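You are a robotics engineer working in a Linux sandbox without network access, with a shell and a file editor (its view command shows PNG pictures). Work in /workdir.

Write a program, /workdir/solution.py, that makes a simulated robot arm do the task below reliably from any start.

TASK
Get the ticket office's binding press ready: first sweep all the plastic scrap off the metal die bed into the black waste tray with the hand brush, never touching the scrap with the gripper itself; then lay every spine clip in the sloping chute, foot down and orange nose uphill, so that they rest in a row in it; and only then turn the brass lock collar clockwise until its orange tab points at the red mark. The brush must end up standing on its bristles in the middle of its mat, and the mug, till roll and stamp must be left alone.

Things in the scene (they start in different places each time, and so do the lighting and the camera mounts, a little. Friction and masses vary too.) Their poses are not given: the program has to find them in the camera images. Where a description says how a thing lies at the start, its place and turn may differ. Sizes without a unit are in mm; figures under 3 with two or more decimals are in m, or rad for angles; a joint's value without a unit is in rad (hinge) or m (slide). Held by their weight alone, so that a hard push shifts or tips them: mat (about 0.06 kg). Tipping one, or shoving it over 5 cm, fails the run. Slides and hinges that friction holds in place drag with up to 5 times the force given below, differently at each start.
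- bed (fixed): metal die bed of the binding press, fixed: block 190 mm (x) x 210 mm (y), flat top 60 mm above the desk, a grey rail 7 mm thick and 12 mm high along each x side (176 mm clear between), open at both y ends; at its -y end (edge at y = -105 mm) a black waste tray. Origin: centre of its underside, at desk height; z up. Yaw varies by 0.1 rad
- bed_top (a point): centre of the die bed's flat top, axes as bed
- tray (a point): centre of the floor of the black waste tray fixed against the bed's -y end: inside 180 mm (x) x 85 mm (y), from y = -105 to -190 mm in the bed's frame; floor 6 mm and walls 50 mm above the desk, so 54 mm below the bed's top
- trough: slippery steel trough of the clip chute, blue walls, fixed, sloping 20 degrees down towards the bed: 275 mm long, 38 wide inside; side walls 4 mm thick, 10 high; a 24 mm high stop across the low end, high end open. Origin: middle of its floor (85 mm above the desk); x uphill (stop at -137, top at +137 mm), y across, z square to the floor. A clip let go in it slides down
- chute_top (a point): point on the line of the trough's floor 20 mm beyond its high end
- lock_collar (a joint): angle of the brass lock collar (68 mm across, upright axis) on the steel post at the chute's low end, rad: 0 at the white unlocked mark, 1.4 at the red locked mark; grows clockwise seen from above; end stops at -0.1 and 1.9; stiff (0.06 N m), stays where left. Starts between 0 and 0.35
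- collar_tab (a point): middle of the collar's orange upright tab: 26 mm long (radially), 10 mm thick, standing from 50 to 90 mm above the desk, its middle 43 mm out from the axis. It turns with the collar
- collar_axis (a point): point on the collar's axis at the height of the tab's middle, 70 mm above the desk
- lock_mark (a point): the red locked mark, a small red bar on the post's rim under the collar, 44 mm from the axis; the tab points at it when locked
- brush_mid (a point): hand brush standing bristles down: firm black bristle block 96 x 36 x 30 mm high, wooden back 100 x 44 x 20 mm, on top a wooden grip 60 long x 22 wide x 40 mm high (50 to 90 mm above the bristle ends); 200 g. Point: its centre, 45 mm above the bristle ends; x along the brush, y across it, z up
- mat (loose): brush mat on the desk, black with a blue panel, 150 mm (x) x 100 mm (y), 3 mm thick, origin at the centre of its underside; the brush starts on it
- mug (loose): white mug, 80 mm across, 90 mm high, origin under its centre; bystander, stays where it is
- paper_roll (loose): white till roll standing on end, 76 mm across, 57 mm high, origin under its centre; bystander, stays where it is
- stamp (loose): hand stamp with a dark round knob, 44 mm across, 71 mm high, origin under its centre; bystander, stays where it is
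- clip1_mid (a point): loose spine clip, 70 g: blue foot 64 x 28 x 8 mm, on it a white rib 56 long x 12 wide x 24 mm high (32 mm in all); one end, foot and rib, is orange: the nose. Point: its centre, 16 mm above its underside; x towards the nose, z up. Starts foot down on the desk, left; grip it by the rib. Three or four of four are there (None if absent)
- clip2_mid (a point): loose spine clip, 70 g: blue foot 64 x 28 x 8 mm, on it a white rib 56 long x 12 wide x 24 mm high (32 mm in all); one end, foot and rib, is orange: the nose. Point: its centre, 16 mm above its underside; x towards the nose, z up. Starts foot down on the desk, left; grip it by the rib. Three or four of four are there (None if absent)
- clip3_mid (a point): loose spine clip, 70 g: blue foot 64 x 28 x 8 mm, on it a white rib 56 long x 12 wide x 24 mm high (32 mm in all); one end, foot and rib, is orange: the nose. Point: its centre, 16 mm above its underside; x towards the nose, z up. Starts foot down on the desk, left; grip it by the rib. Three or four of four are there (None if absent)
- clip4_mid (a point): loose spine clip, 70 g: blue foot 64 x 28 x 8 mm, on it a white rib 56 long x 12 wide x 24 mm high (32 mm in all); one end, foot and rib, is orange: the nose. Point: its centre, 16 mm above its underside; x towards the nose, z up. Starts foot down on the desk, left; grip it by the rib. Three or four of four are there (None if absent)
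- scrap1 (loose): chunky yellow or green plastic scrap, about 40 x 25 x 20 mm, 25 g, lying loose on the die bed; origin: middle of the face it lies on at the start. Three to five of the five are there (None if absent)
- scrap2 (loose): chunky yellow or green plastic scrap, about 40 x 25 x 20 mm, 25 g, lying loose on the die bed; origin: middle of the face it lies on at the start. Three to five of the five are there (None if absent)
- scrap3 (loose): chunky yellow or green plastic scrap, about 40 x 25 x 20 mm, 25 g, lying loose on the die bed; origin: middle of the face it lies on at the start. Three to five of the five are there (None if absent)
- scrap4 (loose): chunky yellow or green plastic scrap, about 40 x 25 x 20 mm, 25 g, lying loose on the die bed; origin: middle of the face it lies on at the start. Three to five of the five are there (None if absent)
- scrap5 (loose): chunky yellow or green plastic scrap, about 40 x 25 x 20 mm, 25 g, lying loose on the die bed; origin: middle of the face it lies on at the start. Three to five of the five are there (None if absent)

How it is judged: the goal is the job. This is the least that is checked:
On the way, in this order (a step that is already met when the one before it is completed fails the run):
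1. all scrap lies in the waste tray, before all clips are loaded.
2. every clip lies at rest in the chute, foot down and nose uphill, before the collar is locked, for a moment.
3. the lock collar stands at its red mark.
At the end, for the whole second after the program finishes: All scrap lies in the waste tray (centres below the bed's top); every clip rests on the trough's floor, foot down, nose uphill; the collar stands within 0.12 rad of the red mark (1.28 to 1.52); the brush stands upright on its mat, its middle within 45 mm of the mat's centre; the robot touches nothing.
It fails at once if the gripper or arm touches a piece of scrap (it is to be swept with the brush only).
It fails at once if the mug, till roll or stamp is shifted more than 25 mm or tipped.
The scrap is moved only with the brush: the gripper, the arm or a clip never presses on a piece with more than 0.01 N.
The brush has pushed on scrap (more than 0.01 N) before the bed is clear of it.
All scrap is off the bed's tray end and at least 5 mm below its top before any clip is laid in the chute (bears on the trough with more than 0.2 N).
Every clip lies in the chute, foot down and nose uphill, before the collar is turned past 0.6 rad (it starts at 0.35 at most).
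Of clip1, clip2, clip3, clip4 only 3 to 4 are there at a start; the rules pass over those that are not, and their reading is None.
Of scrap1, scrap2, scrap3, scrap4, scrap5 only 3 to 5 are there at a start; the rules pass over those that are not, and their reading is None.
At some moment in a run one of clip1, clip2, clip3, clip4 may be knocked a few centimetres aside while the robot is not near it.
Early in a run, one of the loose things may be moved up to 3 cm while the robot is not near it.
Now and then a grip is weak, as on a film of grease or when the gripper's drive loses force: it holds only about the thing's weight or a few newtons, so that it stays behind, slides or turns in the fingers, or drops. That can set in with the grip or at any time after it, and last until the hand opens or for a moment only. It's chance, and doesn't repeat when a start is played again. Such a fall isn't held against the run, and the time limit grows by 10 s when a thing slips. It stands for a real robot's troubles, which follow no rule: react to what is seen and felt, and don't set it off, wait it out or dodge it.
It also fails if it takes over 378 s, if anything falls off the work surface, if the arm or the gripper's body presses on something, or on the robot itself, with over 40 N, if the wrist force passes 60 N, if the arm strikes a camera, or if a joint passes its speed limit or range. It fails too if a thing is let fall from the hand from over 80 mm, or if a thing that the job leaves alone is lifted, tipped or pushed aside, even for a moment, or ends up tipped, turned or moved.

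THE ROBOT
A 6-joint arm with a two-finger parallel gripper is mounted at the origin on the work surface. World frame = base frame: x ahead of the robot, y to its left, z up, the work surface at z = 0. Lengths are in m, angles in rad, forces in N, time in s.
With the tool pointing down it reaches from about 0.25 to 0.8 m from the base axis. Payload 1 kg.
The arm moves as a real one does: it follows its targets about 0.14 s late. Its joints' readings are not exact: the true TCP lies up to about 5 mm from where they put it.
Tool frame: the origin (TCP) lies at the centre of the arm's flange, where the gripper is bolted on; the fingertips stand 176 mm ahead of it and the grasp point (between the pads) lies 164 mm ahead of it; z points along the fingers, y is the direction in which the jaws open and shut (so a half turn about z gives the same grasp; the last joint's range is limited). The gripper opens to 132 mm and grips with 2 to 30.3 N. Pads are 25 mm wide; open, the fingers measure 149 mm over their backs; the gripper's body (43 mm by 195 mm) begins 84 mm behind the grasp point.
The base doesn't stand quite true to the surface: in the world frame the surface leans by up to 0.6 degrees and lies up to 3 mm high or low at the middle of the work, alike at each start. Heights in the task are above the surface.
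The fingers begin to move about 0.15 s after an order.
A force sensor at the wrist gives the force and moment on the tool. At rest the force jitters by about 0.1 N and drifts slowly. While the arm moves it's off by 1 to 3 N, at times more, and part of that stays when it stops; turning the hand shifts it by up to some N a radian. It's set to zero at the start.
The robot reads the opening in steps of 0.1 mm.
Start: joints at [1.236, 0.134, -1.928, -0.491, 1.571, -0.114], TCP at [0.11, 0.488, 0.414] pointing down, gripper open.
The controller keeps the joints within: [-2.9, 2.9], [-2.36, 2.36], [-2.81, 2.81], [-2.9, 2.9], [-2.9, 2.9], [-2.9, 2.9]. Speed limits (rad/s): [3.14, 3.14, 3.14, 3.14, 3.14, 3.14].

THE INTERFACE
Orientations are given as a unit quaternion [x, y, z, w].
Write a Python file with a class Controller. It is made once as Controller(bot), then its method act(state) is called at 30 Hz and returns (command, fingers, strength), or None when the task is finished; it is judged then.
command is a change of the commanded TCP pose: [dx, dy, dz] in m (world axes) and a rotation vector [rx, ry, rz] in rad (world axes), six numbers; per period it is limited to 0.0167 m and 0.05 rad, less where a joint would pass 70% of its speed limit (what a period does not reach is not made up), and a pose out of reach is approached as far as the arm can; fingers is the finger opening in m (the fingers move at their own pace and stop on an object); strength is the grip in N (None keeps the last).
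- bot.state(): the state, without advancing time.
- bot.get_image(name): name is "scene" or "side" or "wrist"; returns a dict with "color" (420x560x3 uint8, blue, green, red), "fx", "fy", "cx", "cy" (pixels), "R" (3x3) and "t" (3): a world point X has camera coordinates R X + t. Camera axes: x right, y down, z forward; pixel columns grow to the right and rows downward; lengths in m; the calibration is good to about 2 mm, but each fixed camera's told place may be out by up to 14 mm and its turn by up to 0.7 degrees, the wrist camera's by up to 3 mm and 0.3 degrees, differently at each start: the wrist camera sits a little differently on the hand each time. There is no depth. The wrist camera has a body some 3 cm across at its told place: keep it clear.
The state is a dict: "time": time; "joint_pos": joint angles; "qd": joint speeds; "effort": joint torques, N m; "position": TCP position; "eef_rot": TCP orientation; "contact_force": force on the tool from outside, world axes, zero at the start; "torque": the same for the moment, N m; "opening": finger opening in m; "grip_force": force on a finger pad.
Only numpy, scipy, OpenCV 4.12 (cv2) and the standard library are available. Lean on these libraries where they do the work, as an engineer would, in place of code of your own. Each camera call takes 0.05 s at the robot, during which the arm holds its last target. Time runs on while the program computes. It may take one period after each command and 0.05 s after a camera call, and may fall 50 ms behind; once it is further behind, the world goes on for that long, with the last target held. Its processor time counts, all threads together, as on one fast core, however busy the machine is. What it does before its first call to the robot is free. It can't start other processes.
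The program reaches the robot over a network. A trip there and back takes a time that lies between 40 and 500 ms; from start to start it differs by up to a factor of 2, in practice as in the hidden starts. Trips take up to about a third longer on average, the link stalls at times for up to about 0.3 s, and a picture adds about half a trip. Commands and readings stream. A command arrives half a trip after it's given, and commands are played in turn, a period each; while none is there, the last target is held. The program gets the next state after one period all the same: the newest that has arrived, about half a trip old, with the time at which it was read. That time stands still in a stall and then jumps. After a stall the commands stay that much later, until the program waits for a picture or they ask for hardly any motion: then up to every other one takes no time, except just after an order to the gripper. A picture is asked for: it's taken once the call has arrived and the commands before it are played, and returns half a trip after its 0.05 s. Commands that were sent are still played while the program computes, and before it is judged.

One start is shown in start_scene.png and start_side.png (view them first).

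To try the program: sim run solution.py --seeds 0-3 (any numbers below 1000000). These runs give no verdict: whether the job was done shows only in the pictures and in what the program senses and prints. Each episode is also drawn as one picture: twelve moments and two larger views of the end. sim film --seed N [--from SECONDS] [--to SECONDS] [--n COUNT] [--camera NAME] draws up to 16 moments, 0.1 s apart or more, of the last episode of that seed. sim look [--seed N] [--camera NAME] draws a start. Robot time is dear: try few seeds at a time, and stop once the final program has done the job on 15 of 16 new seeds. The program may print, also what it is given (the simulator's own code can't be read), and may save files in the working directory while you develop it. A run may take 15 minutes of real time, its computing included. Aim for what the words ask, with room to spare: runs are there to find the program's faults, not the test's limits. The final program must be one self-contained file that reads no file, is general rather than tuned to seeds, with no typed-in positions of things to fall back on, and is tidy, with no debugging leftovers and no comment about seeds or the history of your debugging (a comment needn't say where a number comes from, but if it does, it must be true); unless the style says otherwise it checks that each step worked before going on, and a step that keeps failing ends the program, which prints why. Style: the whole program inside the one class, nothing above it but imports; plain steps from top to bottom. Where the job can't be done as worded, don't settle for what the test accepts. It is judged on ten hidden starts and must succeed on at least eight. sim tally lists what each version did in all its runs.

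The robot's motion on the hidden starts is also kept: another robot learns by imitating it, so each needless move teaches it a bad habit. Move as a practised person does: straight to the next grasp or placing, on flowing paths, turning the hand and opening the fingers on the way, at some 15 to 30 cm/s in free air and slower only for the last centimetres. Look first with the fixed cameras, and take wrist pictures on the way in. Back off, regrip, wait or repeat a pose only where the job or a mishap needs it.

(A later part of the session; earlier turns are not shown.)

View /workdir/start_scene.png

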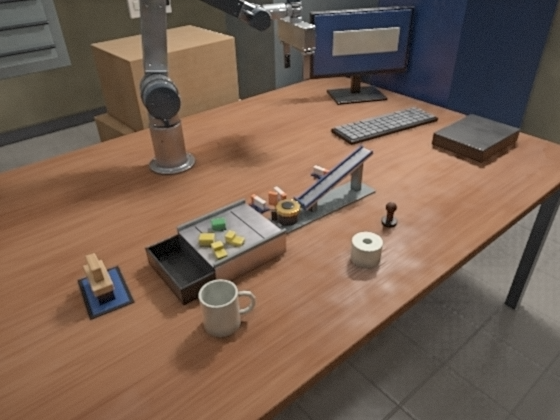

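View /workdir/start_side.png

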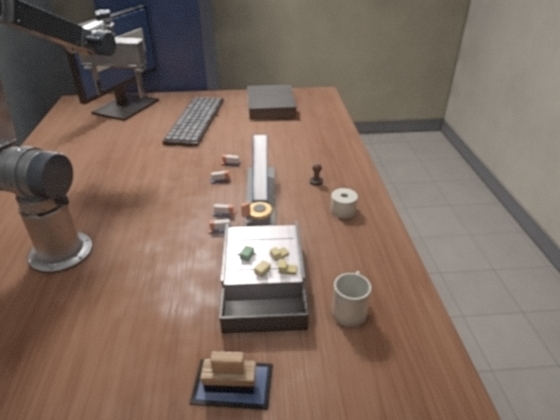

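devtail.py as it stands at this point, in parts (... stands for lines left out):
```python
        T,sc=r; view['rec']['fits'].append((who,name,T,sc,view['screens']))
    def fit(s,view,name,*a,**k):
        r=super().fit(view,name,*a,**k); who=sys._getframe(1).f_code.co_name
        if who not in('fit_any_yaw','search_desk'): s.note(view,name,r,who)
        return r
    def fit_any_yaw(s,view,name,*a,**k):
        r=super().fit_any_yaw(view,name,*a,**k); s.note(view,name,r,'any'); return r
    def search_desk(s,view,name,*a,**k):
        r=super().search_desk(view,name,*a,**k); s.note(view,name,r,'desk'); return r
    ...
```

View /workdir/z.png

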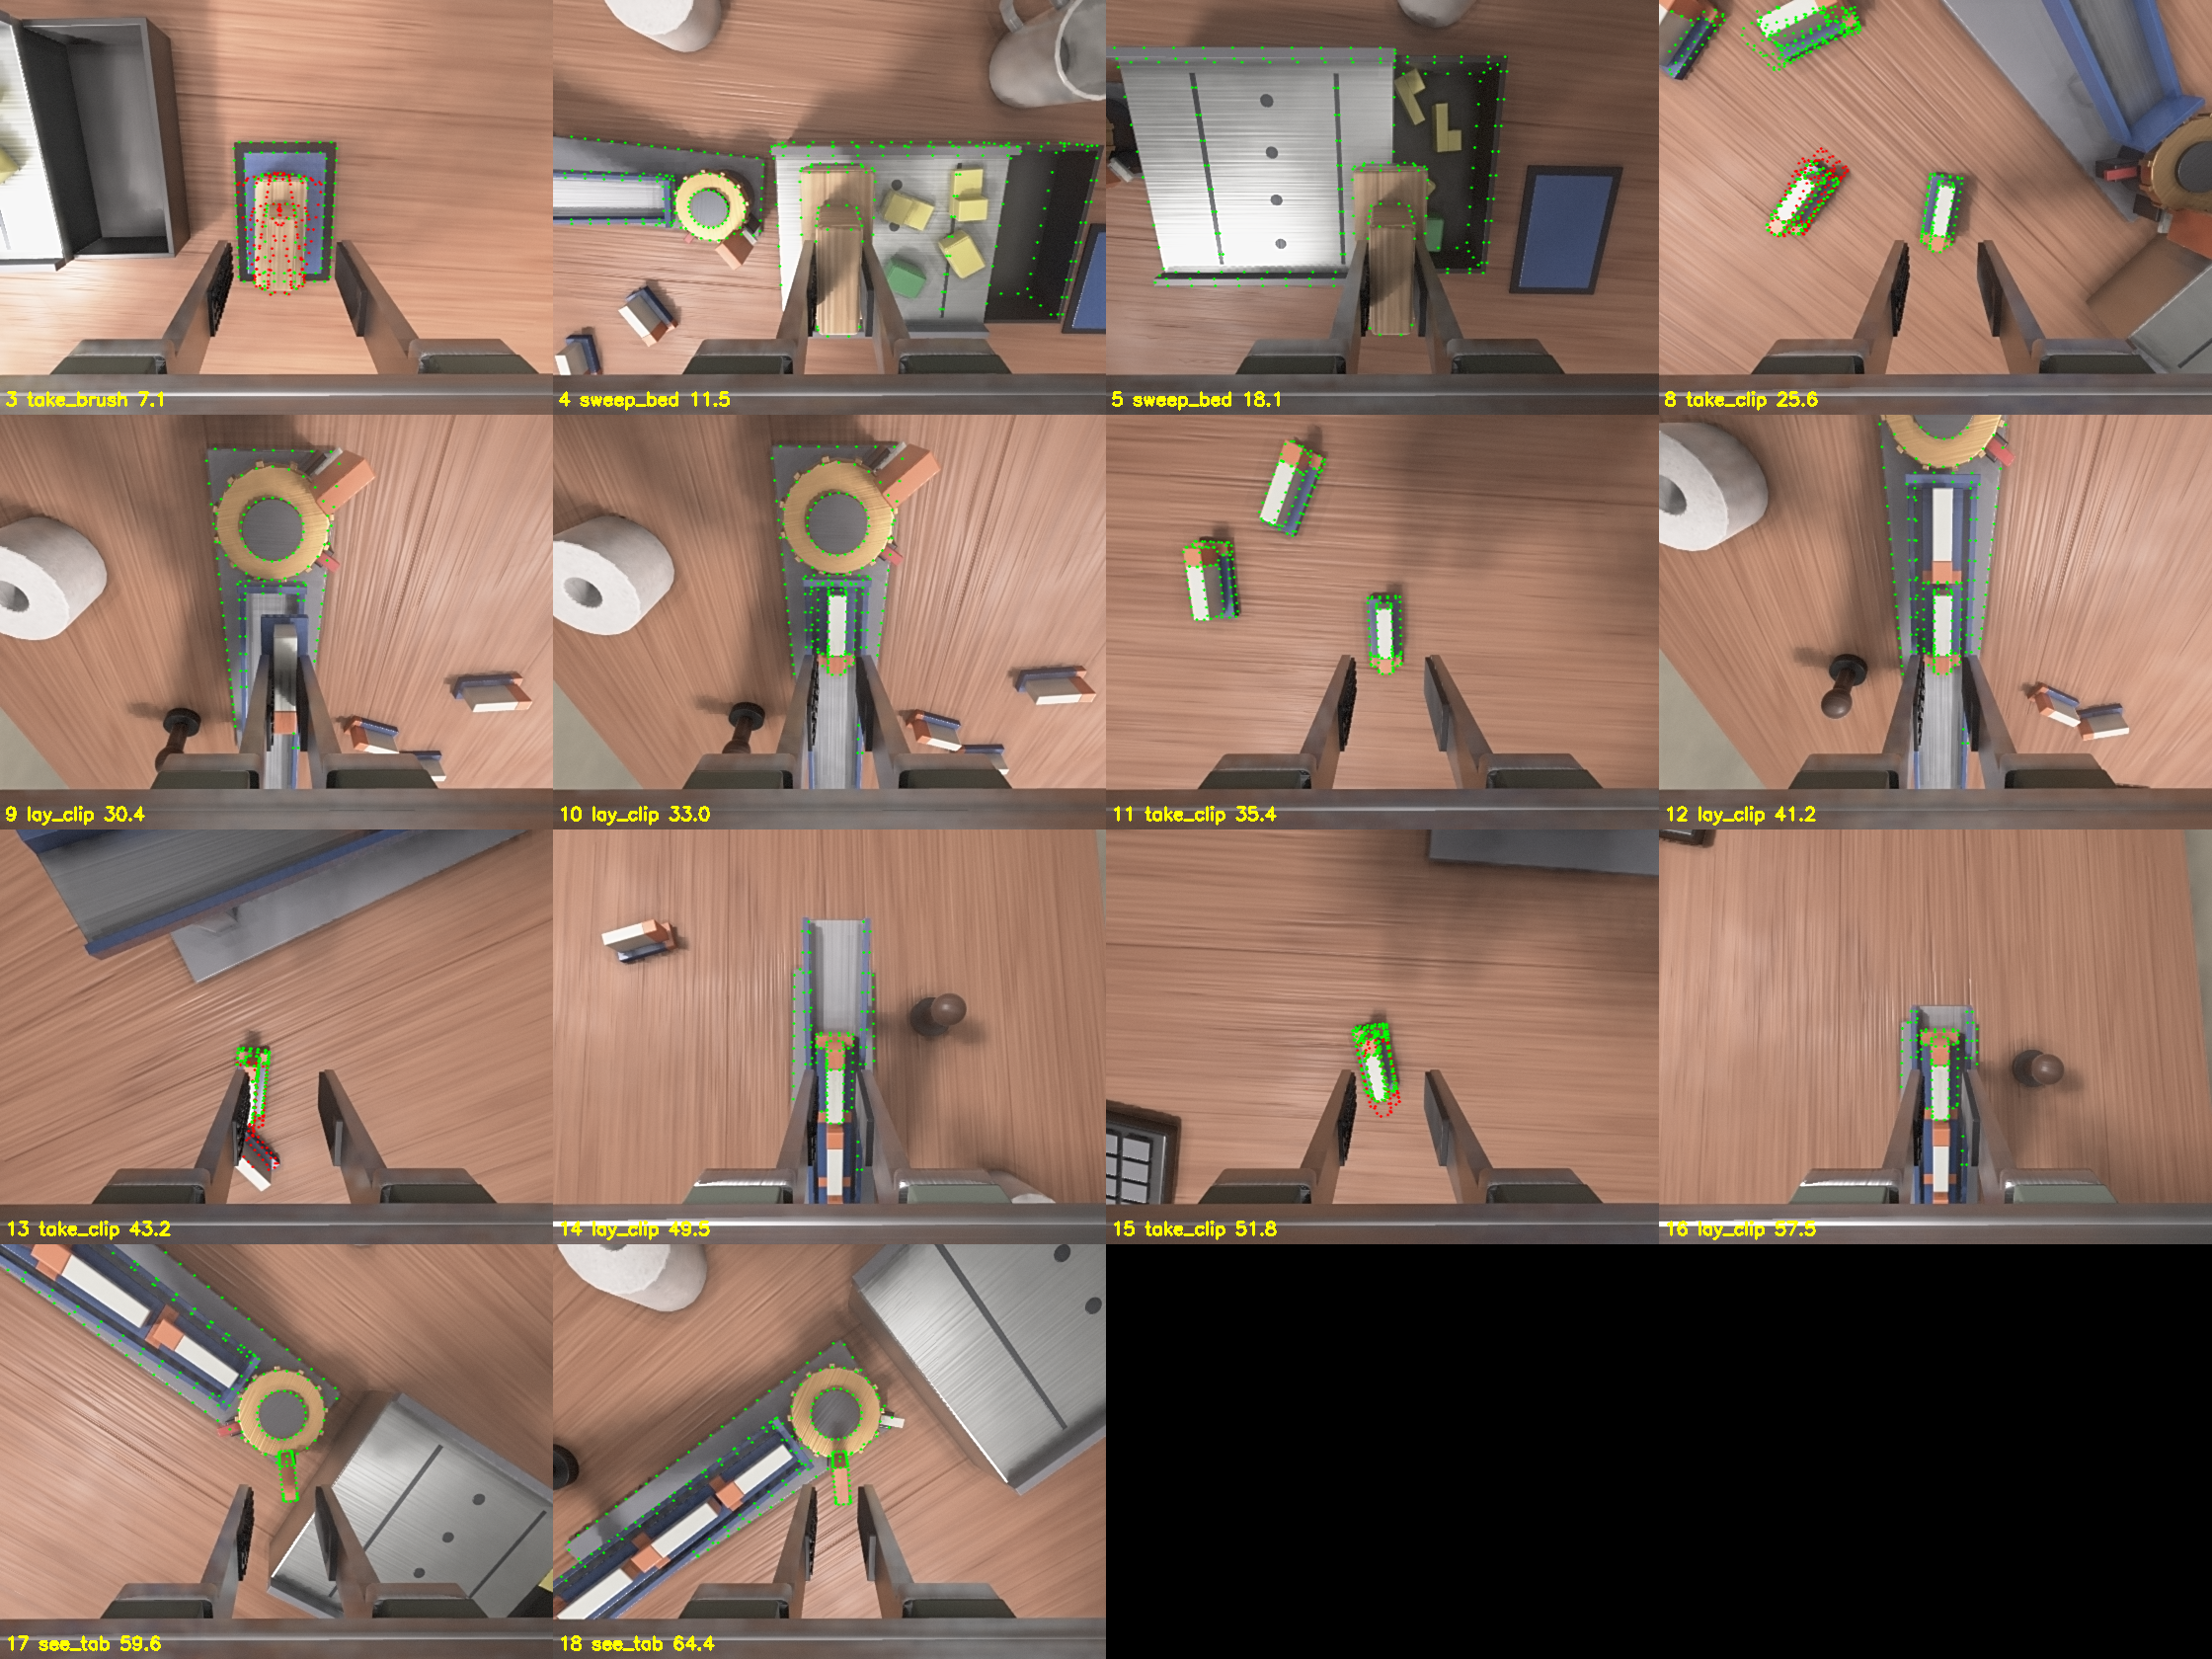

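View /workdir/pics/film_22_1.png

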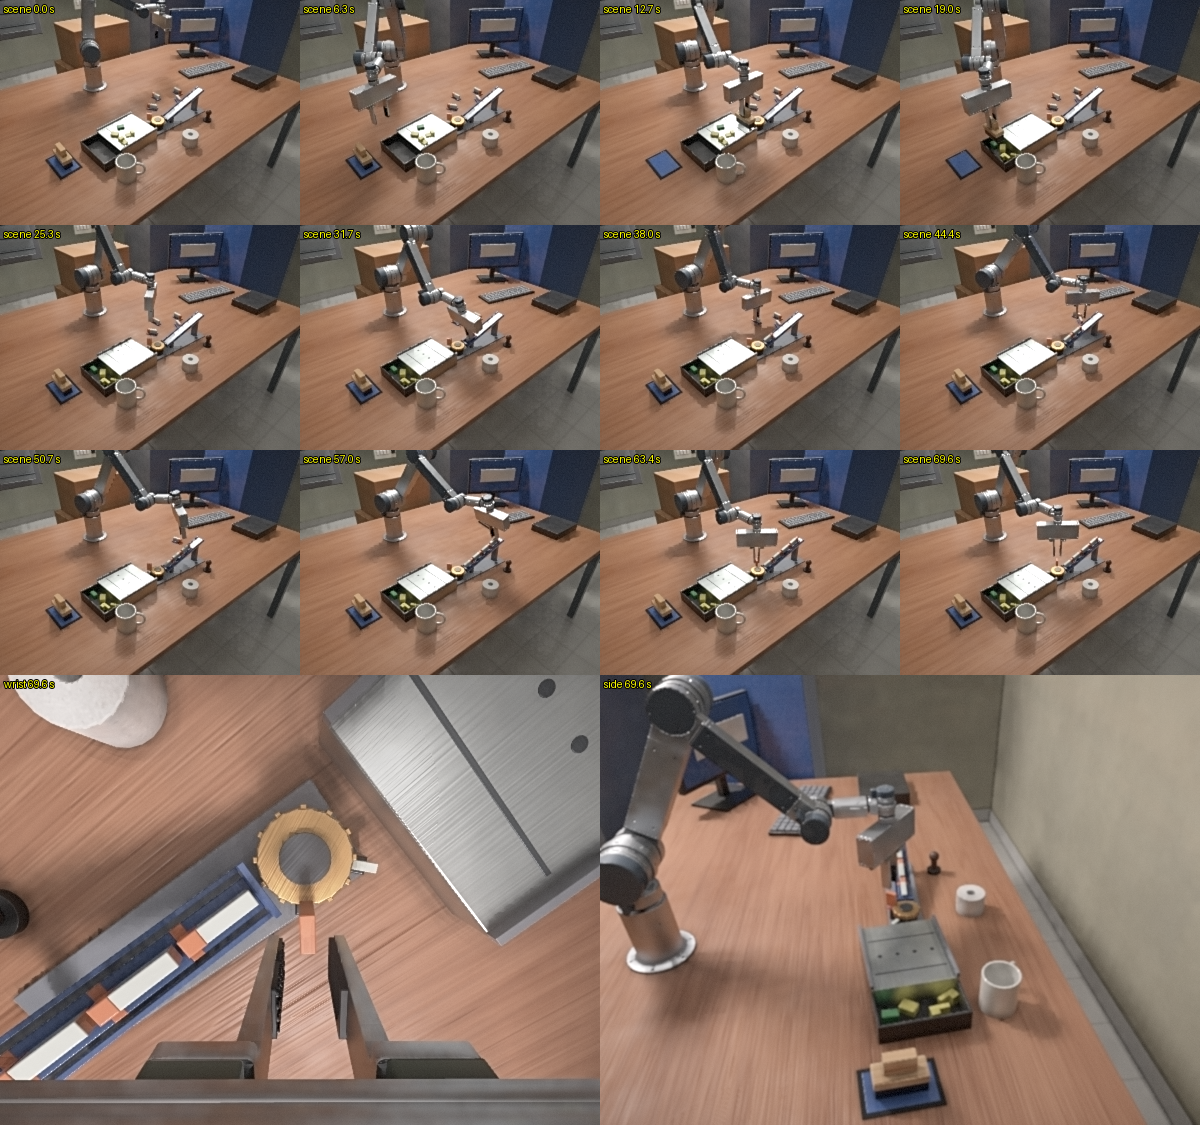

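```bash
cd /workdir; cp solution.py v1.py; python3 - <<'E'
s=open('solution.py').read()
a=s.index("    BRUSH_GRASP, CLIP_GRASP"); b=s.index("    SLOPE =")
s=s[:a]+'''    # For each thing that is carried: height of the grasp point on its handle, the handle's width, the finger
    # openings to come in with, the grip, and the point to hold and its overall size when it has fallen over.
    HOLDS = dict(brush=dict(height=.070, width=.022, openings=(.05, .036), strength=16, core=.040, size=(.1, .044, .09)),
                 clip=dict(height=.026, width=.012, openings=(.04, .026), strength=12, core=.012, size=(.064, .028, .032)))
'''+s[b:]
a=s.index("    def survey(self):"); b=s.index("    # ------------------------------------------------------------------ moving")
s=s[:a]+'''    def survey(self):
        """Find everything roughly with the fixed cameras, and find how the wrist camera sits on the hand."""
        views = [self.analyse(self.bot.get_image(name)) for name in ('side', 'scene')]
        self.calibrate_wrist()
        found = {}
        for name, yaw in (('bed', 0), ('chute', np.pi / 2), ('mat', 0)):
            found[name] = [self.search_desk(view, name, yaw) for view in views]
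            if max(score for _, score in found[name]) < .38:
                raise RuntimeError(f'the fixed cameras do not show the {name}')
        self.bed, self.chute, self.mat = (max(fits, key=lambda f: f[1])[0] for fits in found.values())
        self.brush = self.mat @ self.pose(z=.003)
        for view, (bed, _), (chute, _) in zip(views, found['bed'], found['chute']):
            self.spot_clips(view, bed, chute)
        self.side_poses = found['bed'][0][0], found['chute'][0][0]

    def clear_bed(self):
        """Fetch the brush, sweep until the bed is seen to be clear, and stand the brush back on its mat."""
        yield from self.find_brush()
        clear = False
        for _ in range(self.TRIES):
            if (yield from self.pick('brush', self.brush)):
                clear = clear or (yield from self.sweep_bed())
                if clear and (yield from self.put_brush_back()):
                    return
            self.brush = yield from self.retrieve('brush', self.mat @ self.pose(z=.003))
            if clear and self.on_mat(self.brush):
                return
        raise RuntimeError('the brush keeps slipping from the hand')

    def load_chute(self):
        """Lay the clips in the trough one after another, from the low end up."""
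        for _ in range(4 + self.TRIES):
            if self.loaded < 4 and not self.clips:
                self.spot_clips(self.analyse(self.bot.get_image('side')), *self.side_poses)
            if self.loaded == 4 or not self.clips:
                break
            clip = yield from self.find_clip()
            if clip is not None:
                yield from self.load_clip(clip)
        if self.loaded < 3:
            raise RuntimeError(f'only {self.loaded} clips could be found')

    def lock_collar(self):
        """Fork the collar's tab with the fingers and carry it round until it is seen at the red mark."""
        self.fingers, self.strength = .03, 20
        yield from self.travel(self.at_tab(self.tab, .04))
        self.see_tab()
        for _ in range(self.TRIES):
            goal = self.LOCKED + .045 * np.sign(self.LOCKED - self.tab)  # the tab trails the fingers a little
            self.fingers = .024
            yield from self.move((self.at_tab(self.tab, .02), self.NEAR), (self.at_tab(self.tab), self.SLOW))
            self.fingers = .011
            yield from self.wait(.15)
            yield from self.move(*[(self.at_tab(angle), .05) for angle in np.linspace(self.tab, goal, 15)[1:]])
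            yield from self.release(.024)
            yield from self.move((self.backed(self.hand, .04), self.NEAR))
            self.see_tab()
            if abs(self.tab - self.LOCKED) < .07:
                return
        raise RuntimeError('the collar will not stay at its red mark')

    # ------------------------------------------------------------------ brush

    def find_brush(self):
        """Go to the mat and look at it and the brush on the way in."""
        self.fingers = .06
        yield from self.travel(self.over(self.brush, .14))
        view = self.look()
        self.see_mat(view, .05, self.placed('brush', self.brush))
        fits = [self.fit(view, 'brush', self.mat @ self.pose(z=.003, yaw=yaw), (.045, .045, 0, 0, 0, .25))
                for yaw in (-.4, 0, .4)]
        brush, score = max(fits, key=lambda f: f[1])
        if score > .36:
            self.brush = self.polish(view, 'brush', brush, (.003, .003, 0, 0, 0, .03))
        else:
            self.brush = yield from self.retrieve('brush', self.mat @ self.pose(z=.003))

    def sweep_bed(self):
        """Sweep the scrap into the tray, lane by lane. True once the bed is seen clear, False if the brush is lost."""
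        lane, back, front, skim, lifted = .035, .082, -.100, .063, .090

        def on_bed(x, y, z):
            return self.holding(self.bed @ self.pose(x, y, z))

        if not (yield from self.travel(on_bed(lane, back - .01, .11))):
            return False
        for _ in range(self.TRIES):
            view = self.look()
            if not self.see_load(view):
                return False
            self.see_bed(view)
            if not self.chute_seen:
                self.see_chute(view)
            scrap = self.see_scrap(view)
            if not len(scrap):
                self.see_mat(view, .035)
                return True
            left, right, start = scrap[:, 0].min(), scrap[:, 0].max(), max(back, scrap[:, 1].max() + .024)
            lanes = [np.clip((left + right) / 2, -lane, lane)] if right - left < .07 else [lane, -lane]
            path = []
            for x in lanes:
                if path:
                    path.append((on_bed(lanes[0], start - .03, lifted), self.FAST))
                path += [(on_bed(x, start, lifted), self.NEAR if self.hand[2] > .17 or path else self.FAST),
                         (on_bed(x, start, skim), self.SLOW), (on_bed(x, start - .006, skim), self.SLOW),
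                         (on_bed(x, front, skim), self.NEAR), (on_bed(x, front, skim + .006), self.SLOW),
                         (on_bed(x, front, lifted), self.NEAR)]
            if not (yield from self.move(*path)):
                return False
        raise RuntimeError('some scrap will not come off the bed')

    def put_brush_back(self):
        """Stand the brush in the middle of its mat. True if it is then seen standing there."""
        def above_mat(z):
            return self.holding(self.mat @ self.pose(z=.003 + z))

        if not (yield from self.travel(above_mat(.04), (above_mat(.015), self.NEAR), (above_mat(0), self.SLOW))):
            return False
        yield from self.release(.05)
        self.brush = self.mat @ self.pose(z=.003)
        yield from self.move((self.backed(self.hand, .055), self.FAST))
        view = self.look()
        self.brush, score = self.fit(view, 'brush', self.brush, (.015, .015, 0, 0, 0, .2))
        self.see_mat(view, .035, self.placed('brush', self.brush))
        return score > .36 and self.on_mat(self.brush)

    def on_mat(self, brush):
        return brush[2, 2] > .99 and np.linalg.norm(self.in_frame(self.mat, brush)) < .02

    # ------------------------------------------------------------------ clips

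    def find_clip(self):
        """Go to the clip nearest the chute's low end and look at it on the way in. None if it is not there."""
        self.fingers = .04
        yield from self.travel(self.over(min(self.clips, key=lambda T: self.in_frame(self.chute, T)[0]), .11))
        seen, unseen = self.see_clips(self.look())
        seen.sort(key=lambda T: np.linalg.norm(T[:2, 3] - self.hand[:2]))
        near = bool(seen) and np.linalg.norm(seen[0][:2, 3] - self.hand[:2]) < .07
        self.clips = seen[near:] + unseen
        return seen[0] if near else None

    def load_clip(self, clip):
        """Bring one clip into the row, fetching it again if it slips."""
        home = clip
        for _ in range(self.TRIES):
            if not ((yield from self.pick('clip', clip)) and (yield from self.lay_clip())):
                clip = yield from self.retrieve('clip', home)
                if not self.in_row(clip):
                    continue
            self.loaded += 1
            return
        raise RuntimeError('a clip will not stay in the chute')

    def lay_clip(self):
        """Lay the held clip just uphill of the row. True if it is then seen resting in the row."""
        def at_slot(above):
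            return self.holding(self.slot(self.loaded, .012, above))

        if self.loaded:
            held = yield from self.travel(at_slot(.04), (at_slot(.018), self.NEAR), (at_slot(.002), self.SLOW))
        else:
            held = yield from self.travel(at_slot(.045))
            if held and not self.see_chute(self.look()):
                raise RuntimeError('the wrist camera does not show the chute')
            held = held and (yield from self.move((at_slot(.018), self.NEAR), (at_slot(.002), self.SLOW)))
        if not held:
            return False
        yield from self.release(.022)
        yield from self.move((self.backed(self.hand, .05), self.NEAR))
        view = self.look()
        clip, score = self.fit_clip(view, self.slot(self.loaded), (.015, .006, 0, 0, 0, .15), self.placed('chute', self.chute))
        self.see_chute(view, self.placed('clip', clip), along=False)
        return score > .55 and self.in_row(clip)

    def slot(self, index, uphill=0.0, above=0.0):
        """The pose of a clip in the row, counted from the stop."""
        return self.chute @ self.trough @ self.pose(-.105 + .064 * index + uphill, 0, above)

    def in_row(self, clip):
        """Whether a clip lies foot down and nose uphill in the next place of the row."""
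        T = np.linalg.inv(self.slot(self.loaded)) @ clip
        return min(T[0, 0], T[2, 2]) > .97 and (np.abs(T[:3, 3]) < (.014, .008, .006)).all()

    def other_clips(self):
        return self.clips + [self.slot(i) for i in range(self.loaded)]

    # ------------------------------------------------------------------ collar

    def collar(self, angle):
        return self.chute @ self.pose(self.COLLAR_AXIS, yaw=angle)

    def at_tab(self, angle, above=0.0):
        """The hand pose that has the tab between the fingertips when the tab points in some direction."""
        T = self.collar(angle) @ self.pose(.045, 0, .086 + above, np.pi)
        return np.r_[T[:3, 3], self.heading(T), 0]

    # ------------------------------------------------------------------ picking up, and mishaps

    def pick(self, name, T):
        """Grip an upright thing by its handle. True if it is in the hand."""
        hold = self.HOLDS[name]
        _, grasp, self.fingers, grip = self.handle_grasp(name, T)
        self.brush = None if name == 'brush' else self.brush
        yield from self.travel(self.backed(grasp, .045), (self.backed(grasp, .014), self.NEAR), (grasp, self.SLOW))
        if not (yield from self.grip(hold['width'], hold['strength'])):
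            return False
        self.load = (name, grip, hold['width'])
        return True

    def handle_grasp(self, name, T):
        """The plainest grasp on a handle that is clear of everything round it: room, hand, opening, pose in the hand."""
        hold, obstacles, best = self.HOLDS[name], self.obstacles(), None
        flip = np.pi * (T[0, 0] < 0)
        for pitch in (0, -.2, .2, -.4, .4):
            for along, opening in ((x, opening) for x in (0, -.014, .014) for opening in hold['openings']):
                grip = np.linalg.inv(self.tool((along, 0, hold['height'], 0, pitch)))
                hand = self.hand_at(T @ np.linalg.inv(grip @ self.pose(yaw=flip)))
                room = min(self.room(hand, opening, obstacles), .005)
                if best is None or room > best[0]:
                    best = room, hand, opening, grip @ self.pose(yaw=flip * (name == 'clip'))
                if room == .005:
                    return best
        return best

    def retrieve(self, name, home):
        """Find a thing that left the hand. If it cannot be gripped as it lies, stand it at home. Returns its pose."""
        print(f'The {name} is not where it should be: looking for it.')
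        for _ in range(self.TRIES):
            T = yield from self.find_lost(name)
            if name == 'clip' and self.in_row(T) or T[2, 2] > .85 and self.handle_grasp(name, T)[0] > 0:
                return T
            yield from self.stand_up(name, T, home)
        raise RuntimeError(f'the {name} cannot be stood up again')

    def find_lost(self, name):
        """Look down round the place where the hand was, from up to four sides. Returns the thing's pose."""
        spot = self.hand_at(np.linalg.inv(self.desk) @ self.flange())[:2]
        self.load, self.brush = None, None if name == 'brush' else self.brush
        height = .2 if name == 'clip' else .23
        yield from self.move((self.backed(self.hand, .04), self.NEAR))
        self.fingers = .1
        for offset in ((-.03, 0), (.06, 0), (-.03, -.09), (-.03, .09)):
            yield from self.travel(np.r_[spot + offset, height, 0, 0])
            yield from self.wait(.3)
            view = self.look()
            T, score = self.see_lost(view, name, spot)
            if score > (.55 if name == 'clip' else .42):
                if name == 'brush':
                    self.see_scrap(view, self.placed(name, T))
                return T
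        raise RuntimeError(f'the {name} is nowhere to be seen')

    def stand_up(self, name, T, home):
        """Grip a fallen thing across two level faces with the hand tilted, tilt back, and set it down at home."""
        hold, obstacles, plans = self.HOLDS[name], self.obstacles(), []
        core = self.apply(T, (0, 0, hold['core']))
        for axis in [i for i in range(3) if abs(T[2, i]) < .5]:
            yaw = self.wrap(np.arctan2(T[1, axis], T[0, axis]) + np.pi / 2, np.pi)
            up = self.pose(yaw=yaw)[:3, :3].T @ T[:3, 2]
            tilt = np.arctan2(up[0], up[2]) if axis < 2 else 0
            opening = hold['size'][axis] + .02
            for pitch in np.linspace(-.9, .9, 13):
                grasp = np.r_[core, yaw, pitch]
                grasp[2] += max(0, T[2, 3] * 0 + self.lowest(self.placed(name, T)) + .003 - self.lowest(self.gripper_at(self.tool(grasp), opening)))
                grip = np.linalg.inv(self.tool(grasp)) @ T
                down = np.r_[home[:3, 3], self.wrap(self.heading(home) + np.pi / 2 * (axis != 1), np.pi), np.clip(pitch - tilt, -.75, .75)]
                down[2] += home[2, 3] + .003 - self.lowest(self.gripper_at(self.tool(down), opening) + self.placed(name, self.tool(down) @ grip))
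                room = min(self.room(hand, opening, obstacles) for hand in (grasp, self.backed(grasp, .03), down))
                if room > 0:
                    fault = max(np.arccos((self.tool(down) @ grip)[2, 2].clip(-1, 1)), .1)
                    plans.append((fault + .1 * max(abs(pitch), abs(down[4])), grasp, down, opening, grip, hold['size'][axis]))
        if not plans:
            raise RuntimeError(f'the {name} has fallen where the fingers cannot get at it')
        _, grasp, down, self.fingers, grip, width = min(plans, key=lambda plan: plan[0])
        opening = self.fingers
        yield from self.travel(self.backed(grasp, .07), (self.backed(grasp, .03), self.NEAR), (grasp, self.SLOW))
        if (yield from self.grip(width, hold['strength'], .018)):
            self.load = (name, grip, self.state['opening'])
            if (yield from self.travel(down + (0, 0, .03, 0, 0), (down, self.SLOW))):
                yield from self.release(opening)
                yield from self.wait(.3)

    # ------------------------------------------------------------------ seeing the things

    def see_bed(self, view):
        bed, score = self.fit(view, 'bed', self.bed, (.035, .035, 0, 0, 0, .07), count=250)
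        if score < .45:
            raise RuntimeError('the wrist camera does not show the bed')
        self.bed = self.polish(view, 'bed', bed, (.003, .003, 0, 0, 0, .02))

    def see_mat(self, view, reach, screens=()):
        mat, score = self.fit(view, 'mat', self.mat, (reach, reach, 0, 0, 0, .25), screens, count=250)
        if score > .55 and self.shown(view, 'mat', mat) > .6:
            self.mat = self.polish(view, 'mat', mat, (.003, .003, 0, 0, 0, .02), screens)

    def see_chute(self, view, screens=(), along=True):
        """Refine the chute's pose. The first time, the clips spotted beside it shift with it."""
        reach = .006 if self.chute_seen else .04
        screens = list(screens) + [box for T in self.other_clips() for box in self.placed('clip', T)]
        chute, score = self.fit(view, 'chute', self.chute, (reach * along, reach, 0, 0, 0, .02 + reach), screens)
        if score < .55:
            return False
        if not self.chute_seen:
            self.clips = [self.pose(*(chute - self.chute)[:3, 3]) @ T for T in self.clips]
        self.chute = self.polish(view, 'chute', chute, (.002 * along, .002, 0, 0, 0, .005), screens)
        self.chute_seen = True
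        return True

    def see_tab(self):
        view = self.look()
        self.see_chute(view)
        tab, score = self.fit(view, 'tab', self.collar(self.LOCKED + .5), (0, 0, 0, 0, 0, 1.05))
        if score < .45:
            raise RuntimeError("the wrist camera does not show the collar's tab")
        self.tab = self.wrap(self.heading(tab) - self.heading(self.chute))

    def see_scrap(self, view, screens=()):
        """Note all the scrap in sight as obstacles. Returns points of what lies on the bed, in the bed's frame."""
        mask = cv2.morphologyEx(view['scrap'].astype(np.uint8), cv2.MORPH_OPEN, np.ones((4, 4), np.uint8)) > 0
        mask &= ~self.outline(view, view['screens'] + list(screens), .003)
        pixels = np.argwhere(mask)[::10, ::-1]
        points = self.apply(np.linalg.inv(self.bed), self.on_level(view, pixels, .07))
        on_top = (np.abs(points[:, 0]) < .098) & (np.abs(points[:, 1]) < .103)
        self.scrap = np.vstack([self.on_level(view, pixels[on_top], .082), self.on_level(view, pixels[~on_top], .04)])
        mask &= ~self.outline(view, self.placed('bed', self.bed) + self.placed('chute', self.chute), .025)
        if any(np.linalg.norm(point - self.bed[:3, 3]) < .3 for point in self.blobs(view, mask, .015, 6e-4)):
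            raise RuntimeError('a piece of scrap has fallen beside the tray')
        return points[on_top] if on_top.sum() > 4 else points[:0]

    def see_load(self, view):
        """Note it if the load has slid or turned in the fingers. False if it is gone."""
        name, grip, width = self.load
        if not self.still_held():
            return False
        gripper, expected = self.gripper_at(view['tool'], self.state['opening']), view['tool'] @ grip
        bare = dict(view, screens=gripper)
        _, score = self.fit(bare, name, expected, (.003, .001, .003, 0, .02, 0))
        T, better = self.fit(bare, name, expected, (.025, .001, .03, 0, .35, 0), rounds=12, count=300)
        if better > score + .06:
            self.load = (name, np.linalg.inv(view['tool']) @ T, width)
            view['screens'] = gripper + self.placed(name, T)
        return True

    def spot_clips(self, view, bed, chute):
        """Note the clips that a fixed camera shows beside the chute; it sees bed and chute at the given poses."""
        view['screens'] = self.placed('bed', bed) + self.placed('chute', chute)
        view['screens'] += self.placed('tab', chute @ self.pose(self.COLLAR_AXIS, yaw=self.tab))
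        view['screens'] += [self.box((-137, 137), (-14, 14), (0, 32), frame=chute @ self.trough)] * (self.loaded > 0)
        mask = (view['tint'] < .6) & ~self.outline(view, view['screens'], .004)
        for point in self.blobs(view, mask, .02, 1.5e-4):
            x, y, _ = self.apply(np.linalg.inv(chute), point)
            if abs(x) < .3 and .04 < y < .33:
                clip, score = self.fit_any_yaw(view, 'clip', self.pose(*point[:2]), .02)
                clip = self.pose(*(self.chute - chute)[:3, 3]) @ clip
                if score > .33 and self.apart(clip, self.clips, .04):
                    self.clips.append(clip)

    def see_clips(self, view):
        """The loose clips that a wrist picture shows, and those on the list that are out of its sight."""
        fixed = self.placed('bed', self.bed) + self.placed('chute', self.chute)
        seen, unseen = [], []
        for T in self.clips:
            clip, score = self.fit_clip(view, T, (.008, .008, 0, 0, 0, .2), fixed)
            if score > .6 and self.shown(view, 'clip', clip, fixed) > .7 and self.apart(clip, seen, .025):
                seen.append(clip)
            elif self.shown(view, 'clip', T, fixed) < .7:
                unseen.append(T)
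        row = [box for i in range(self.loaded) for box in self.placed('clip', self.slot(i))]
        mask = (view['colours'][0] > .3) & ~self.outline(view, view['screens'] + fixed + row, .004)
        for point in self.blobs(view, mask, .006, 6e-5):
            place = self.pose(*point[:2])
            if np.linalg.norm(self.in_frame(self.chute, place)) < .38 and self.apart(place, seen, .034):
                clip, score = self.fit_any_yaw(view, 'clip', place, .022, fixed)
                if score > .5 and self.apart(clip, seen, .025):
                    seen.append(clip)
        seen = [self.polish(view, 'clip', T, (.002, .002, 0, 0, 0, .03), fixed) for T in seen]
        return seen, [T for T in unseen if self.apart(T, seen, .035) and np.linalg.norm(T[:2, 3] - self.hand[:2]) > .02]

    def see_lost(self, view, name, spot):
        """The pose and score of a fallen thing, tried in each way it can rest, on each surface it can rest on."""
        fixed = self.placed('bed', self.bed) + self.placed('chute', self.chute)
        others = self.other_clips()
        screens = fixed + [box for T in others for box in self.placed('clip', T)]
        trough, reach = self.chute @ self.trough, self.HOLDS[name]['size'][0] * .4
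        if name == 'clip':
            mask = (view['colours'][0] > .3) | (view['colours'][1] > .8)
            mask &= ~self.outline(view, view['screens'] + screens, .003)
            mask |= (view['colours'][0] > .3) & self.outline(view, fixed[:1], 0) & ~self.outline(view, view['screens'], .003)
            places = [trough @ self.pose(x) for x in np.arange(-.137, .14, .035) if abs(spot[0] - trough[0, 3]) < .12]
        else:
            mask = (view['colours'][5] > .5) & ~view['scrap'] & ~self.outline(view, view['screens'], .003)
            places = [self.pose(*spot), self.pose(*spot, .06)]
        points = [p for p in self.blobs(view, mask, .02, reach ** 2 / 8) if np.linalg.norm(p[:2] - spot) < .25]
        for pixel in self.project(view, np.reshape(points[:4], (-1, 3))):
            for level in (0, .06):
                place = self.pose(*self.on_level(view, [pixel], level + reach / 2)[0, :2], level)
                if not level or (np.abs(self.in_frame(self.bed, place)[:2]) < (.12, .2)).all():
                    places.append(place)
        fits = [(*self.fit_any_yaw(view, (name, i), place, reach, screens), rest)
                for place in places for i, rest in enumerate(self.rests[name])]
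        fits = sorted(((T @ rest, score) for T, score, rest in fits if self.apart(T @ rest, others, .02)), key=lambda f: -f[1])
        leaning = [self.fit(view, name, T, (.015, .015, .015, .5, .5, .3), screens, rounds=15, count=300) for T, _ in fits[:6]]
        leaning = [(T, score * min(1, self.shown(view, name, T, screens) / .7) - .04) for T, score in leaning]
        return max(fits[:1] + [f for f in leaning if self.apart(f[0], others, .02)], key=lambda f: f[1], default=(None, 0))

'''+s[b:]
s=s.replace('''    def raised(self, height):
        return self.hand + (0, 0, height, 0, 0)

''','')
a=s.index("    def travel(self"); b=s.index("    def still_held")
s=s[:a]+'''    def travel(self, goal, *then):
        """Go to a hand pose by the lowest arc that clears everything, and on through any further stops."""
        obstacles = self.obstacles()
        line = np.linspace(self.hand, goal, 25)
        for hand in line:
            level = np.linalg.inv(self.pose(*hand[:4]))
            tool, near = level @ self.tool(hand), self.apply(level, obstacles)
            body, *fingers = self.gripper_at(tool, self.load[2] if self.load else self.fingers)
            parts = [[body], self.camera_at(tool), fingers[:2], fingers[2:]]
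            parts += [self.placed(self.load[0], tool @ self.load[1])] if self.load else []
            lift = 0
            for corners in map(self.corners, parts):
                low, high = corners.min(0), corners.max(0)
                under = ((near[:, :2] > low[:2] - .012) & (near[:, :2] < high[:2] + .012)).all(1)
                lift = max(lift, near[under, 2].max(initial=.006 - hand[2]) + .014 - low[2])
            hand[2] += lift
        arc = []
        for i in range(len(line)):
            while len(arc) > 1 and line[arc[-1], 2] < 1e-4 + np.interp(arc[-1], [arc[-2], i], line[[arc[-2], i], 2]):
                arc.pop()
            arc.append(i)
        return (yield from self.move(*[(line[i], self.FAST) for i in arc], (goal, self.NEAR), *then))

    def obstacles(self):
        """Points on the edges of everything the hand has to clear."""
        things = [('bed', self.bed), ('chute', self.chute), ('tab', self.collar(self.tab)), ('brush', self.brush)]
        things += [('clip', T) for T in self.other_clips()]
        return np.vstack([self.apply(T, self.shapes[name]['edge']) for name, T in things if T is not None] + [self.scrap])

    def room(self, hand, opening, obstacles):
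        """How far the gripper, its camera and the wrist stay from the obstacles and the desk; below 0 out of reach."""
        tool = self.tool(hand)
        boxes = self.gripper_at(tool, opening) + self.camera_at(tool) + [self.box((-45, 45), (-45, 45), (-130, 20), frame=tool)]
        reach = np.hypot(*tool[:2, 3])
        return min(self.distance(obstacles, boxes).min(), self.lowest(boxes), reach - .25, .79 - reach)

    def grip(self, width, strength, leeway=.004):
        """Close the fingers. True if they stop at the expected width and hold firmly; if not they open again."""
        opening, self.fingers, self.strength = self.fingers, 0.0, strength
        shut = 0
        for _ in range(75):
            yield self.command(self.hand)
            shut += self.state['opening'] < width + .004
            if shut > 15 or self.state['grip_force'] > .6 * strength:
                break
        if abs(self.state['opening'] - width) < leeway and self.state['grip_force'] > .6 * strength:
            return True
        yield from self.release(opening)
        return False

'''+s[b:]
s=s.replace("T[2, 3] * 0 + ","")
s=s.replace("    def distance(self, points, boxes):",'''    @staticmethod
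    def apart(T, others, gap):
        return all(np.linalg.norm(T[:3, 3] - U[:3, 3]) > gap for U in others)

    def corners(self, boxes, margin=0.0):
        signs = np.array([(i, j, k) for i in (-1, 1) for j in (-1, 1) for k in (-1, 1)])
        return np.vstack([self.apply(b['T'], signs * (b['half'] + margin)) for b in boxes])

    def lowest(self, boxes):
        return self.corners(boxes)[:, 2].min()

    def distance(self, points, boxes):''')
s=s.replace('''        corners = np.array([(i, j, k) for i in (-1, 1) for j in (-1, 1) for k in (-1, 1)])
        for b in boxes:
            pixels = self.project(view, self.apply(b['T'], corners * (b['half'] + margin)))
''','''        for b in boxes:
            pixels = self.project(view, self.corners([b], margin))
''')
s=s.replace('''.003))

    def box(''','''.003))
        self.rests = {}  # upright, on either side, on either end and on its head
        for name, side, step in (('clip', np.radians(108), .008), ('brush', np.pi / 2, .012)):
            self.rests[name] = []
            for pitch, roll in ((0, 0), (0, side), (0, -side), (np.pi / 2, 0), (-np.pi / 2, 0), (0, np.pi)):
                turn = self.pose(pitch=pitch, roll=roll) @ self.pose(z=-self.HOLDS[name]['core'])
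                rest = self.pose(z=-self.lowest(self.placed(name, turn))) @ turn
                self.shapes[name, len(self.rests[name])] = self.shape(self.placed(name, rest), step)
                self.rests[name].append(rest)

    def box(''')
a=s.index("        boxes = [self.box((-23, 23), (-99, 99)"); b=s.index("    def camera_at")
s=s[:a]+'''        parts = [((-13, 13), (half - 1, half + 9.5), (125, 177)), ((-16, 16), (half - 1, half + 12), (80, 127)),
                 ((-20, 20), (half + 5, half + 55), (80, 95))]
        return [self.box((-23, 23), (-99, 99), (20, 82), frame=tool)] + [
            self.box(x, s * np.array(y), z, frame=tool) for x, y, z in parts for s in (-1, 1)]

'''+s[b:]
s=s.replace('"""The gripper as boxes, a little oversize."""','"""The gripper as boxes, a little oversize: body, then pairs of pads, fingers and slides."""')
s=s.replace("""        T = np.eye(4)
        T[:3, :3] = Rotation.from_euler('ZYX', [yaw, pitch, roll]).as_matrix()
""","""        T = np.eye(4)
        if yaw or pitch or roll:
            T[:3, :3] = Rotation.from_euler('ZYX', [yaw, pitch, roll]).as_matrix()
""")
a=s.index("    def fit_any_yaw"); b=s.index("    def search_desk")
s=s[:a]+'''    def shown(self, view, name, T, screens=()):
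        """The share of a shape's near side that is neither covered nor outside the picture."""
        near_side = ~self.hidden(self.apply(T, self.shapes[name]['edge']), view['eye'], self.placed(name, T))
        return len(self.in_sight(view, name, T, screens)['edge']) / near_side.sum()

    def fit_any_yaw(self, view, name, place, reach, screens=()):
        """Fit a thing near a place, whichever way it is turned. A fit that is mostly out of sight counts for less."""
        def attempt(T, span, rounds, count):
            T, score = self.fit(view, name, T, span, screens, rounds, count)
            return T, score * min(1, self.shown(view, name, T, screens) / .7)

        trials = [attempt(place @ self.pose(yaw=yaw), (reach, reach, 0, 0, 0, .5), 3, 50) for yaw in np.arange(8) * np.pi / 4]
        trials.sort(key=lambda f: -f[1])
        return max((attempt(T, (.008, .008, 0, 0, 0, .3), 6, 80) for T, _ in trials[:3]), key=lambda f: f[1])

    def fit_clip(self, view, T, span, screens):
        """Fit a clip near a pose, with its nose either way."""
        return max((self.fit(view, 'clip', T @ self.pose(yaw=yaw), span, screens, 6, 80) for yaw in (0, np.pi)),
                   key=lambda f: f[1])

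'''+s[b:]
s=s.replace("""        self.clips, self.loaded, self.chute_seen = [], 0, False
""","""        self.clips, self.loaded = [], 0  # poses of the loose clips, and how many lie in the row
        self.scrap, self.tab, self.chute_seen = np.zeros((0, 3)), self.LOCKED + 1.25, False
""")
s=s.replace("""        for view, (bed, _), (chute, _) in zip(views""","""        self.scrap = self.apply(self.bed, [(x, y, .082) for x in np.linspace(-.08, .08, 5) for y in np.linspace(-.07, .07, 5)])
        for view, (bed, _), (chute, _) in zip(views""")
open('solution.py','w').write(s)
d=open('devtail.py').read()
d=d.replace("not in('fit_any_yaw','search_desk')","not in('attempt','<genexpr>','search_desk') and s.ok(who)")
d=d.replace("s.note(view,name,r,'any'); return r","(isinstance(name,str) and s.note(view,name,r,'any')); return r\n    def ok(s,who): return who!='see_lost'\n    def fit_clip(s,view,*a):\n        r=super().fit_clip(view,*a); s.note(view,'clip',r,'fc'); return r\n    def see_lost(s,view,name,spot):\n        t=time.process_time(); view['rec']['lost']=(name,spot); r=super().see_lost(view,name,spot); r[0] is None or s.note(view,name,r,'lost'); print('lost %s %.1fs'%(name,time.process_time()-t),None if r[0] is None else (r[0][:3,3].round(3),r[0][:3,2].round(2)),round(r[1],2)); return r")
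open('devtail.py','w').write(d)
E
cat > rep.py <<'E'
from show import *
for t in sys.argv[1:]:
    P,L=load(t); print('==',t)
    ev=[(round(l[0]['time'],1),l[3].split('/')[1:3],round(l[0]['grip_force'],1)) for i,l in enumerate(L) if l[4] and l[0]['grip_force']<.8*l[5]]
    if ev: print('WEAK',ev[0],ev[-1],len(ev))
    F=np.array([np.linalg.norm(l[0]['contact_force']) for l in L]); d={}
    for f,l in zip(F,L):
        if f>11: k='/'.join(l[3].split('/')[:4]); d[k]=max(d.get(k,0),round(f))
    print('F',d)
    print(' || '.join(p['who'][:9]+' '+' '.join('%s:%.2f'%(n[:2],sc) for w,n,T,sc,_ in p['fits']) for p in P))
    print('tab',[round(C.wrap(C.heading(f[2])-C.heading(p['fits'][0][2]))-C.LOCKED,3) for p in P for f in p['fits'] if f[1]=='tab'])
E
time ./go.sh 4-7 | tee out.txt; python3 rep.py $(grep tag out.txt | awk '{print $2}')
```

```text
seed 4: ran (25.61 s, 1.76 s of it while the program computed)
  peaks (forces smoothed over 0.04 s; joint_speed as a share of its limit): {'wrist_N': 3.98, 'joint_speed': 0.31}
  printed:
    tag 1.2314
    Traceback (most recent call last):
      File "/workdir/dev.py", line 953, in act
        try: r=super().act(st)
               ~~~~~~~~~~~^^^^
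      File "/workdir/dev.py", line 50, in act
        return next(self.steps, None)
      File "/workdir/dev.py", line 60, in job
        yield from self.load_chute()
      File "/workdir/dev.py", line 101, in load_chute
        clip = yield from self.find_clip()
               ^^^^^^^^^^^^^^^^^^^^^^^^^^^
      File "/workdir/dev.py", line 203, in find_clip
        self.clips = seen[near:] + unseen
                     ~~~~^^^^^^^
    TypeError: slice indices must be integers or None or have an __index__ method
seed 5: ran (24.47 s, 1.0 s of it while the program computed)
  peaks (forces smoothed over 0.04 s; joint_speed as a share of its limit): {'wrist_N': 3.92, 'joint_speed': 0.3}
  printed:
    tag 1.1814
    Traceback (most recent call last):
      File "/workdir/dev.py", line 953, in act
        try: r=super().act(st)
               ~~~~~~~~~~~^^^^
      File "/workdir/dev.py", line 50, in act
        return next(self.steps, None)
      File "/workdir/dev.py", line 60, in job
        yield from self.load_chute()
      File "/workdir/dev.py", line 101, in load_chute
        clip = yield from self.find_clip()
               ^^^^^^^^^^^^^^^^^^^^^^^^^^^
      File "/workdir/dev.py", line 203, in find_clip
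        self.clips = seen[near:] + unseen
                     ~~~~^^^^^^^
    TypeError: slice indices must be integers or None or have an __index__ method
seed 6: ran (25.38 s, 1.18 s of it while the program computed)
  peaks (forces smoothed over 0.04 s; joint_speed as a share of its limit): {'wrist_N': 3.65, 'joint_speed': 0.29}
  printed:
    tag 1.1849
    Traceback (most recent call last):
      File "/workdir/dev.py", line 953, in act
        try: r=super().act(st)
               ~~~~~~~~~~~^^^^
      File "/workdir/dev.py", line 50, in act
        return next(self.steps, None)
      File "/workdir/dev.py", line 60, in job
        yield from self.load_chute()
      File "/workdir/dev.py", line 101, in load_chute
        clip = yield from self.find_clip()
               ^^^^^^^^^^^^^^^^^^^^^^^^^^^
      File "/workdir/dev.py", line 203, in find_clip
        self.clips = seen[near:] + unseen
                     ~~~~^^^^^^^
    TypeError: slice indices must be integers or None or have an __index__ method
seed 7: ran (24.77 s, 1.29 s of it while the program computed)
  peaks (forces smoothed over 0.04 s; joint_speed as a share of its limit): {'wrist_N': 3.11, 'joint_speed': 0.28}
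  printed:
    tag 1.1985
    Traceback (most recent call last):
      File "/workdir/dev.py", line 953, in act
        try: r=super().act(st)
               ~~~~~~~~~~~^^^^
      File "/workdir/dev.py", line 50, in act
        return next(self.steps, None)
      File "/workdir/dev.py", line 60, in job
        yield from self.load_chute()
      File "/workdir/dev.py", line 101, in load_chute
        clip = yield from self.find_clip()
               ^^^^^^^^^^^^^^^^^^^^^^^^^^^
      File "/workdir/dev.py", line 203, in find_clip
        self.clips = seen[near:] + unseen
                     ~~~~^^^^^^^
    TypeError: slice indices must be integers or None or have an __index__ method
seed 4 drawn, picture: /workdir/pics/film_26_4.png
seed 5 drawn, picture: /workdir/pics/film_26_5.png
seed 6 drawn, picture: /workdir/pics/film_26_6.png
seed 7 drawn, picture: /workdir/pics/film_26_7.png
4 run
== 1.2314
F {}
job be:0.64 ch:0.44 ma:0.54 cl:0.49 cl:0.42 cl:0.42 || job be:0.54 ch:0.51 ma:0.35 cl:0.40 cl:0.44 cl:0.43 cl:0.35 || survey pa:0.79 || find_brus ma:0.59 br:0.50 br:0.60 br:0.43 || sweep_bed br:0.55 br:0.57 be:0.67 ch:0.73 || sweep_bed br:0.55 br:0.58 be:0.70 ma:0.81 || put_brush br:0.66 ma:0.74 || find_clip cl:0.38 cl:0.79 cl:0.00 cl:0.69 cl:0.65 cl:0.24
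tab []
== 1.1814
F {}
job be:0.66 ch:0.49 ma:0.60 cl:0.47 cl:0.13 cl:0.22 || job be:0.67 ch:0.55 ma:0.64 cl:0.46 cl:0.48 cl:0.37 || survey pa:0.80 || find_brus ma:0.66 br:0.49 br:0.65 br:0.60 || sweep_bed br:0.53 br:0.61 be:0.69 ch:0.71 || sweep_bed br:0.66 br:0.66 be:0.75 ma:0.85 || put_brush br:0.67 ma:0.82 || find_clip cl:0.50 cl:0.66 cl:0.74 cl:0.74
tab []
== 1.1849
F {}
job be:0.70 ch:0.40 ma:0.61 cl:0.41 cl:0.45 cl:0.44 cl:0.42 || job be:0.61 ch:0.50 ma:0.52 cl:0.38 cl:0.39 cl:0.43 cl:0.44 || survey pa:0.82 || find_brus ma:0.69 br:0.37 br:0.58 br:0.57 || sweep_bed br:0.39 br:0.43 be:0.69 ch:0.71 || sweep_bed br:0.39 br:0.40 be:0.74 ma:0.84 || put_brush br:0.48 ma:0.81 || find_clip cl:0.01 cl:0.00 cl:0.69 cl:0.45 cl:0.68
tab []
== 1.1985
F {}
job be:0.65 ch:0.44 ma:0.55 cl:0.50 cl:0.42 || job be:0.64 ch:0.53 ma:0.63 cl:0.34 cl:0.44 || survey pa:0.80 || find_brus ma:0.73 br:0.49 br:0.62 br:0.50 || sweep_bed br:0.53 br:0.50 be:0.71 ch:0.77 || sweep_bed br:0.54 br:0.52 be:0.74 ma:0.86 || put_brush br:0.63 ma:0.82 || find_clip cl:0.70 cl:0.67 cl:0.51 cl:0.71
tab []

real	0m36.640s
user	0m0.048s
sys	0m0.020s
```

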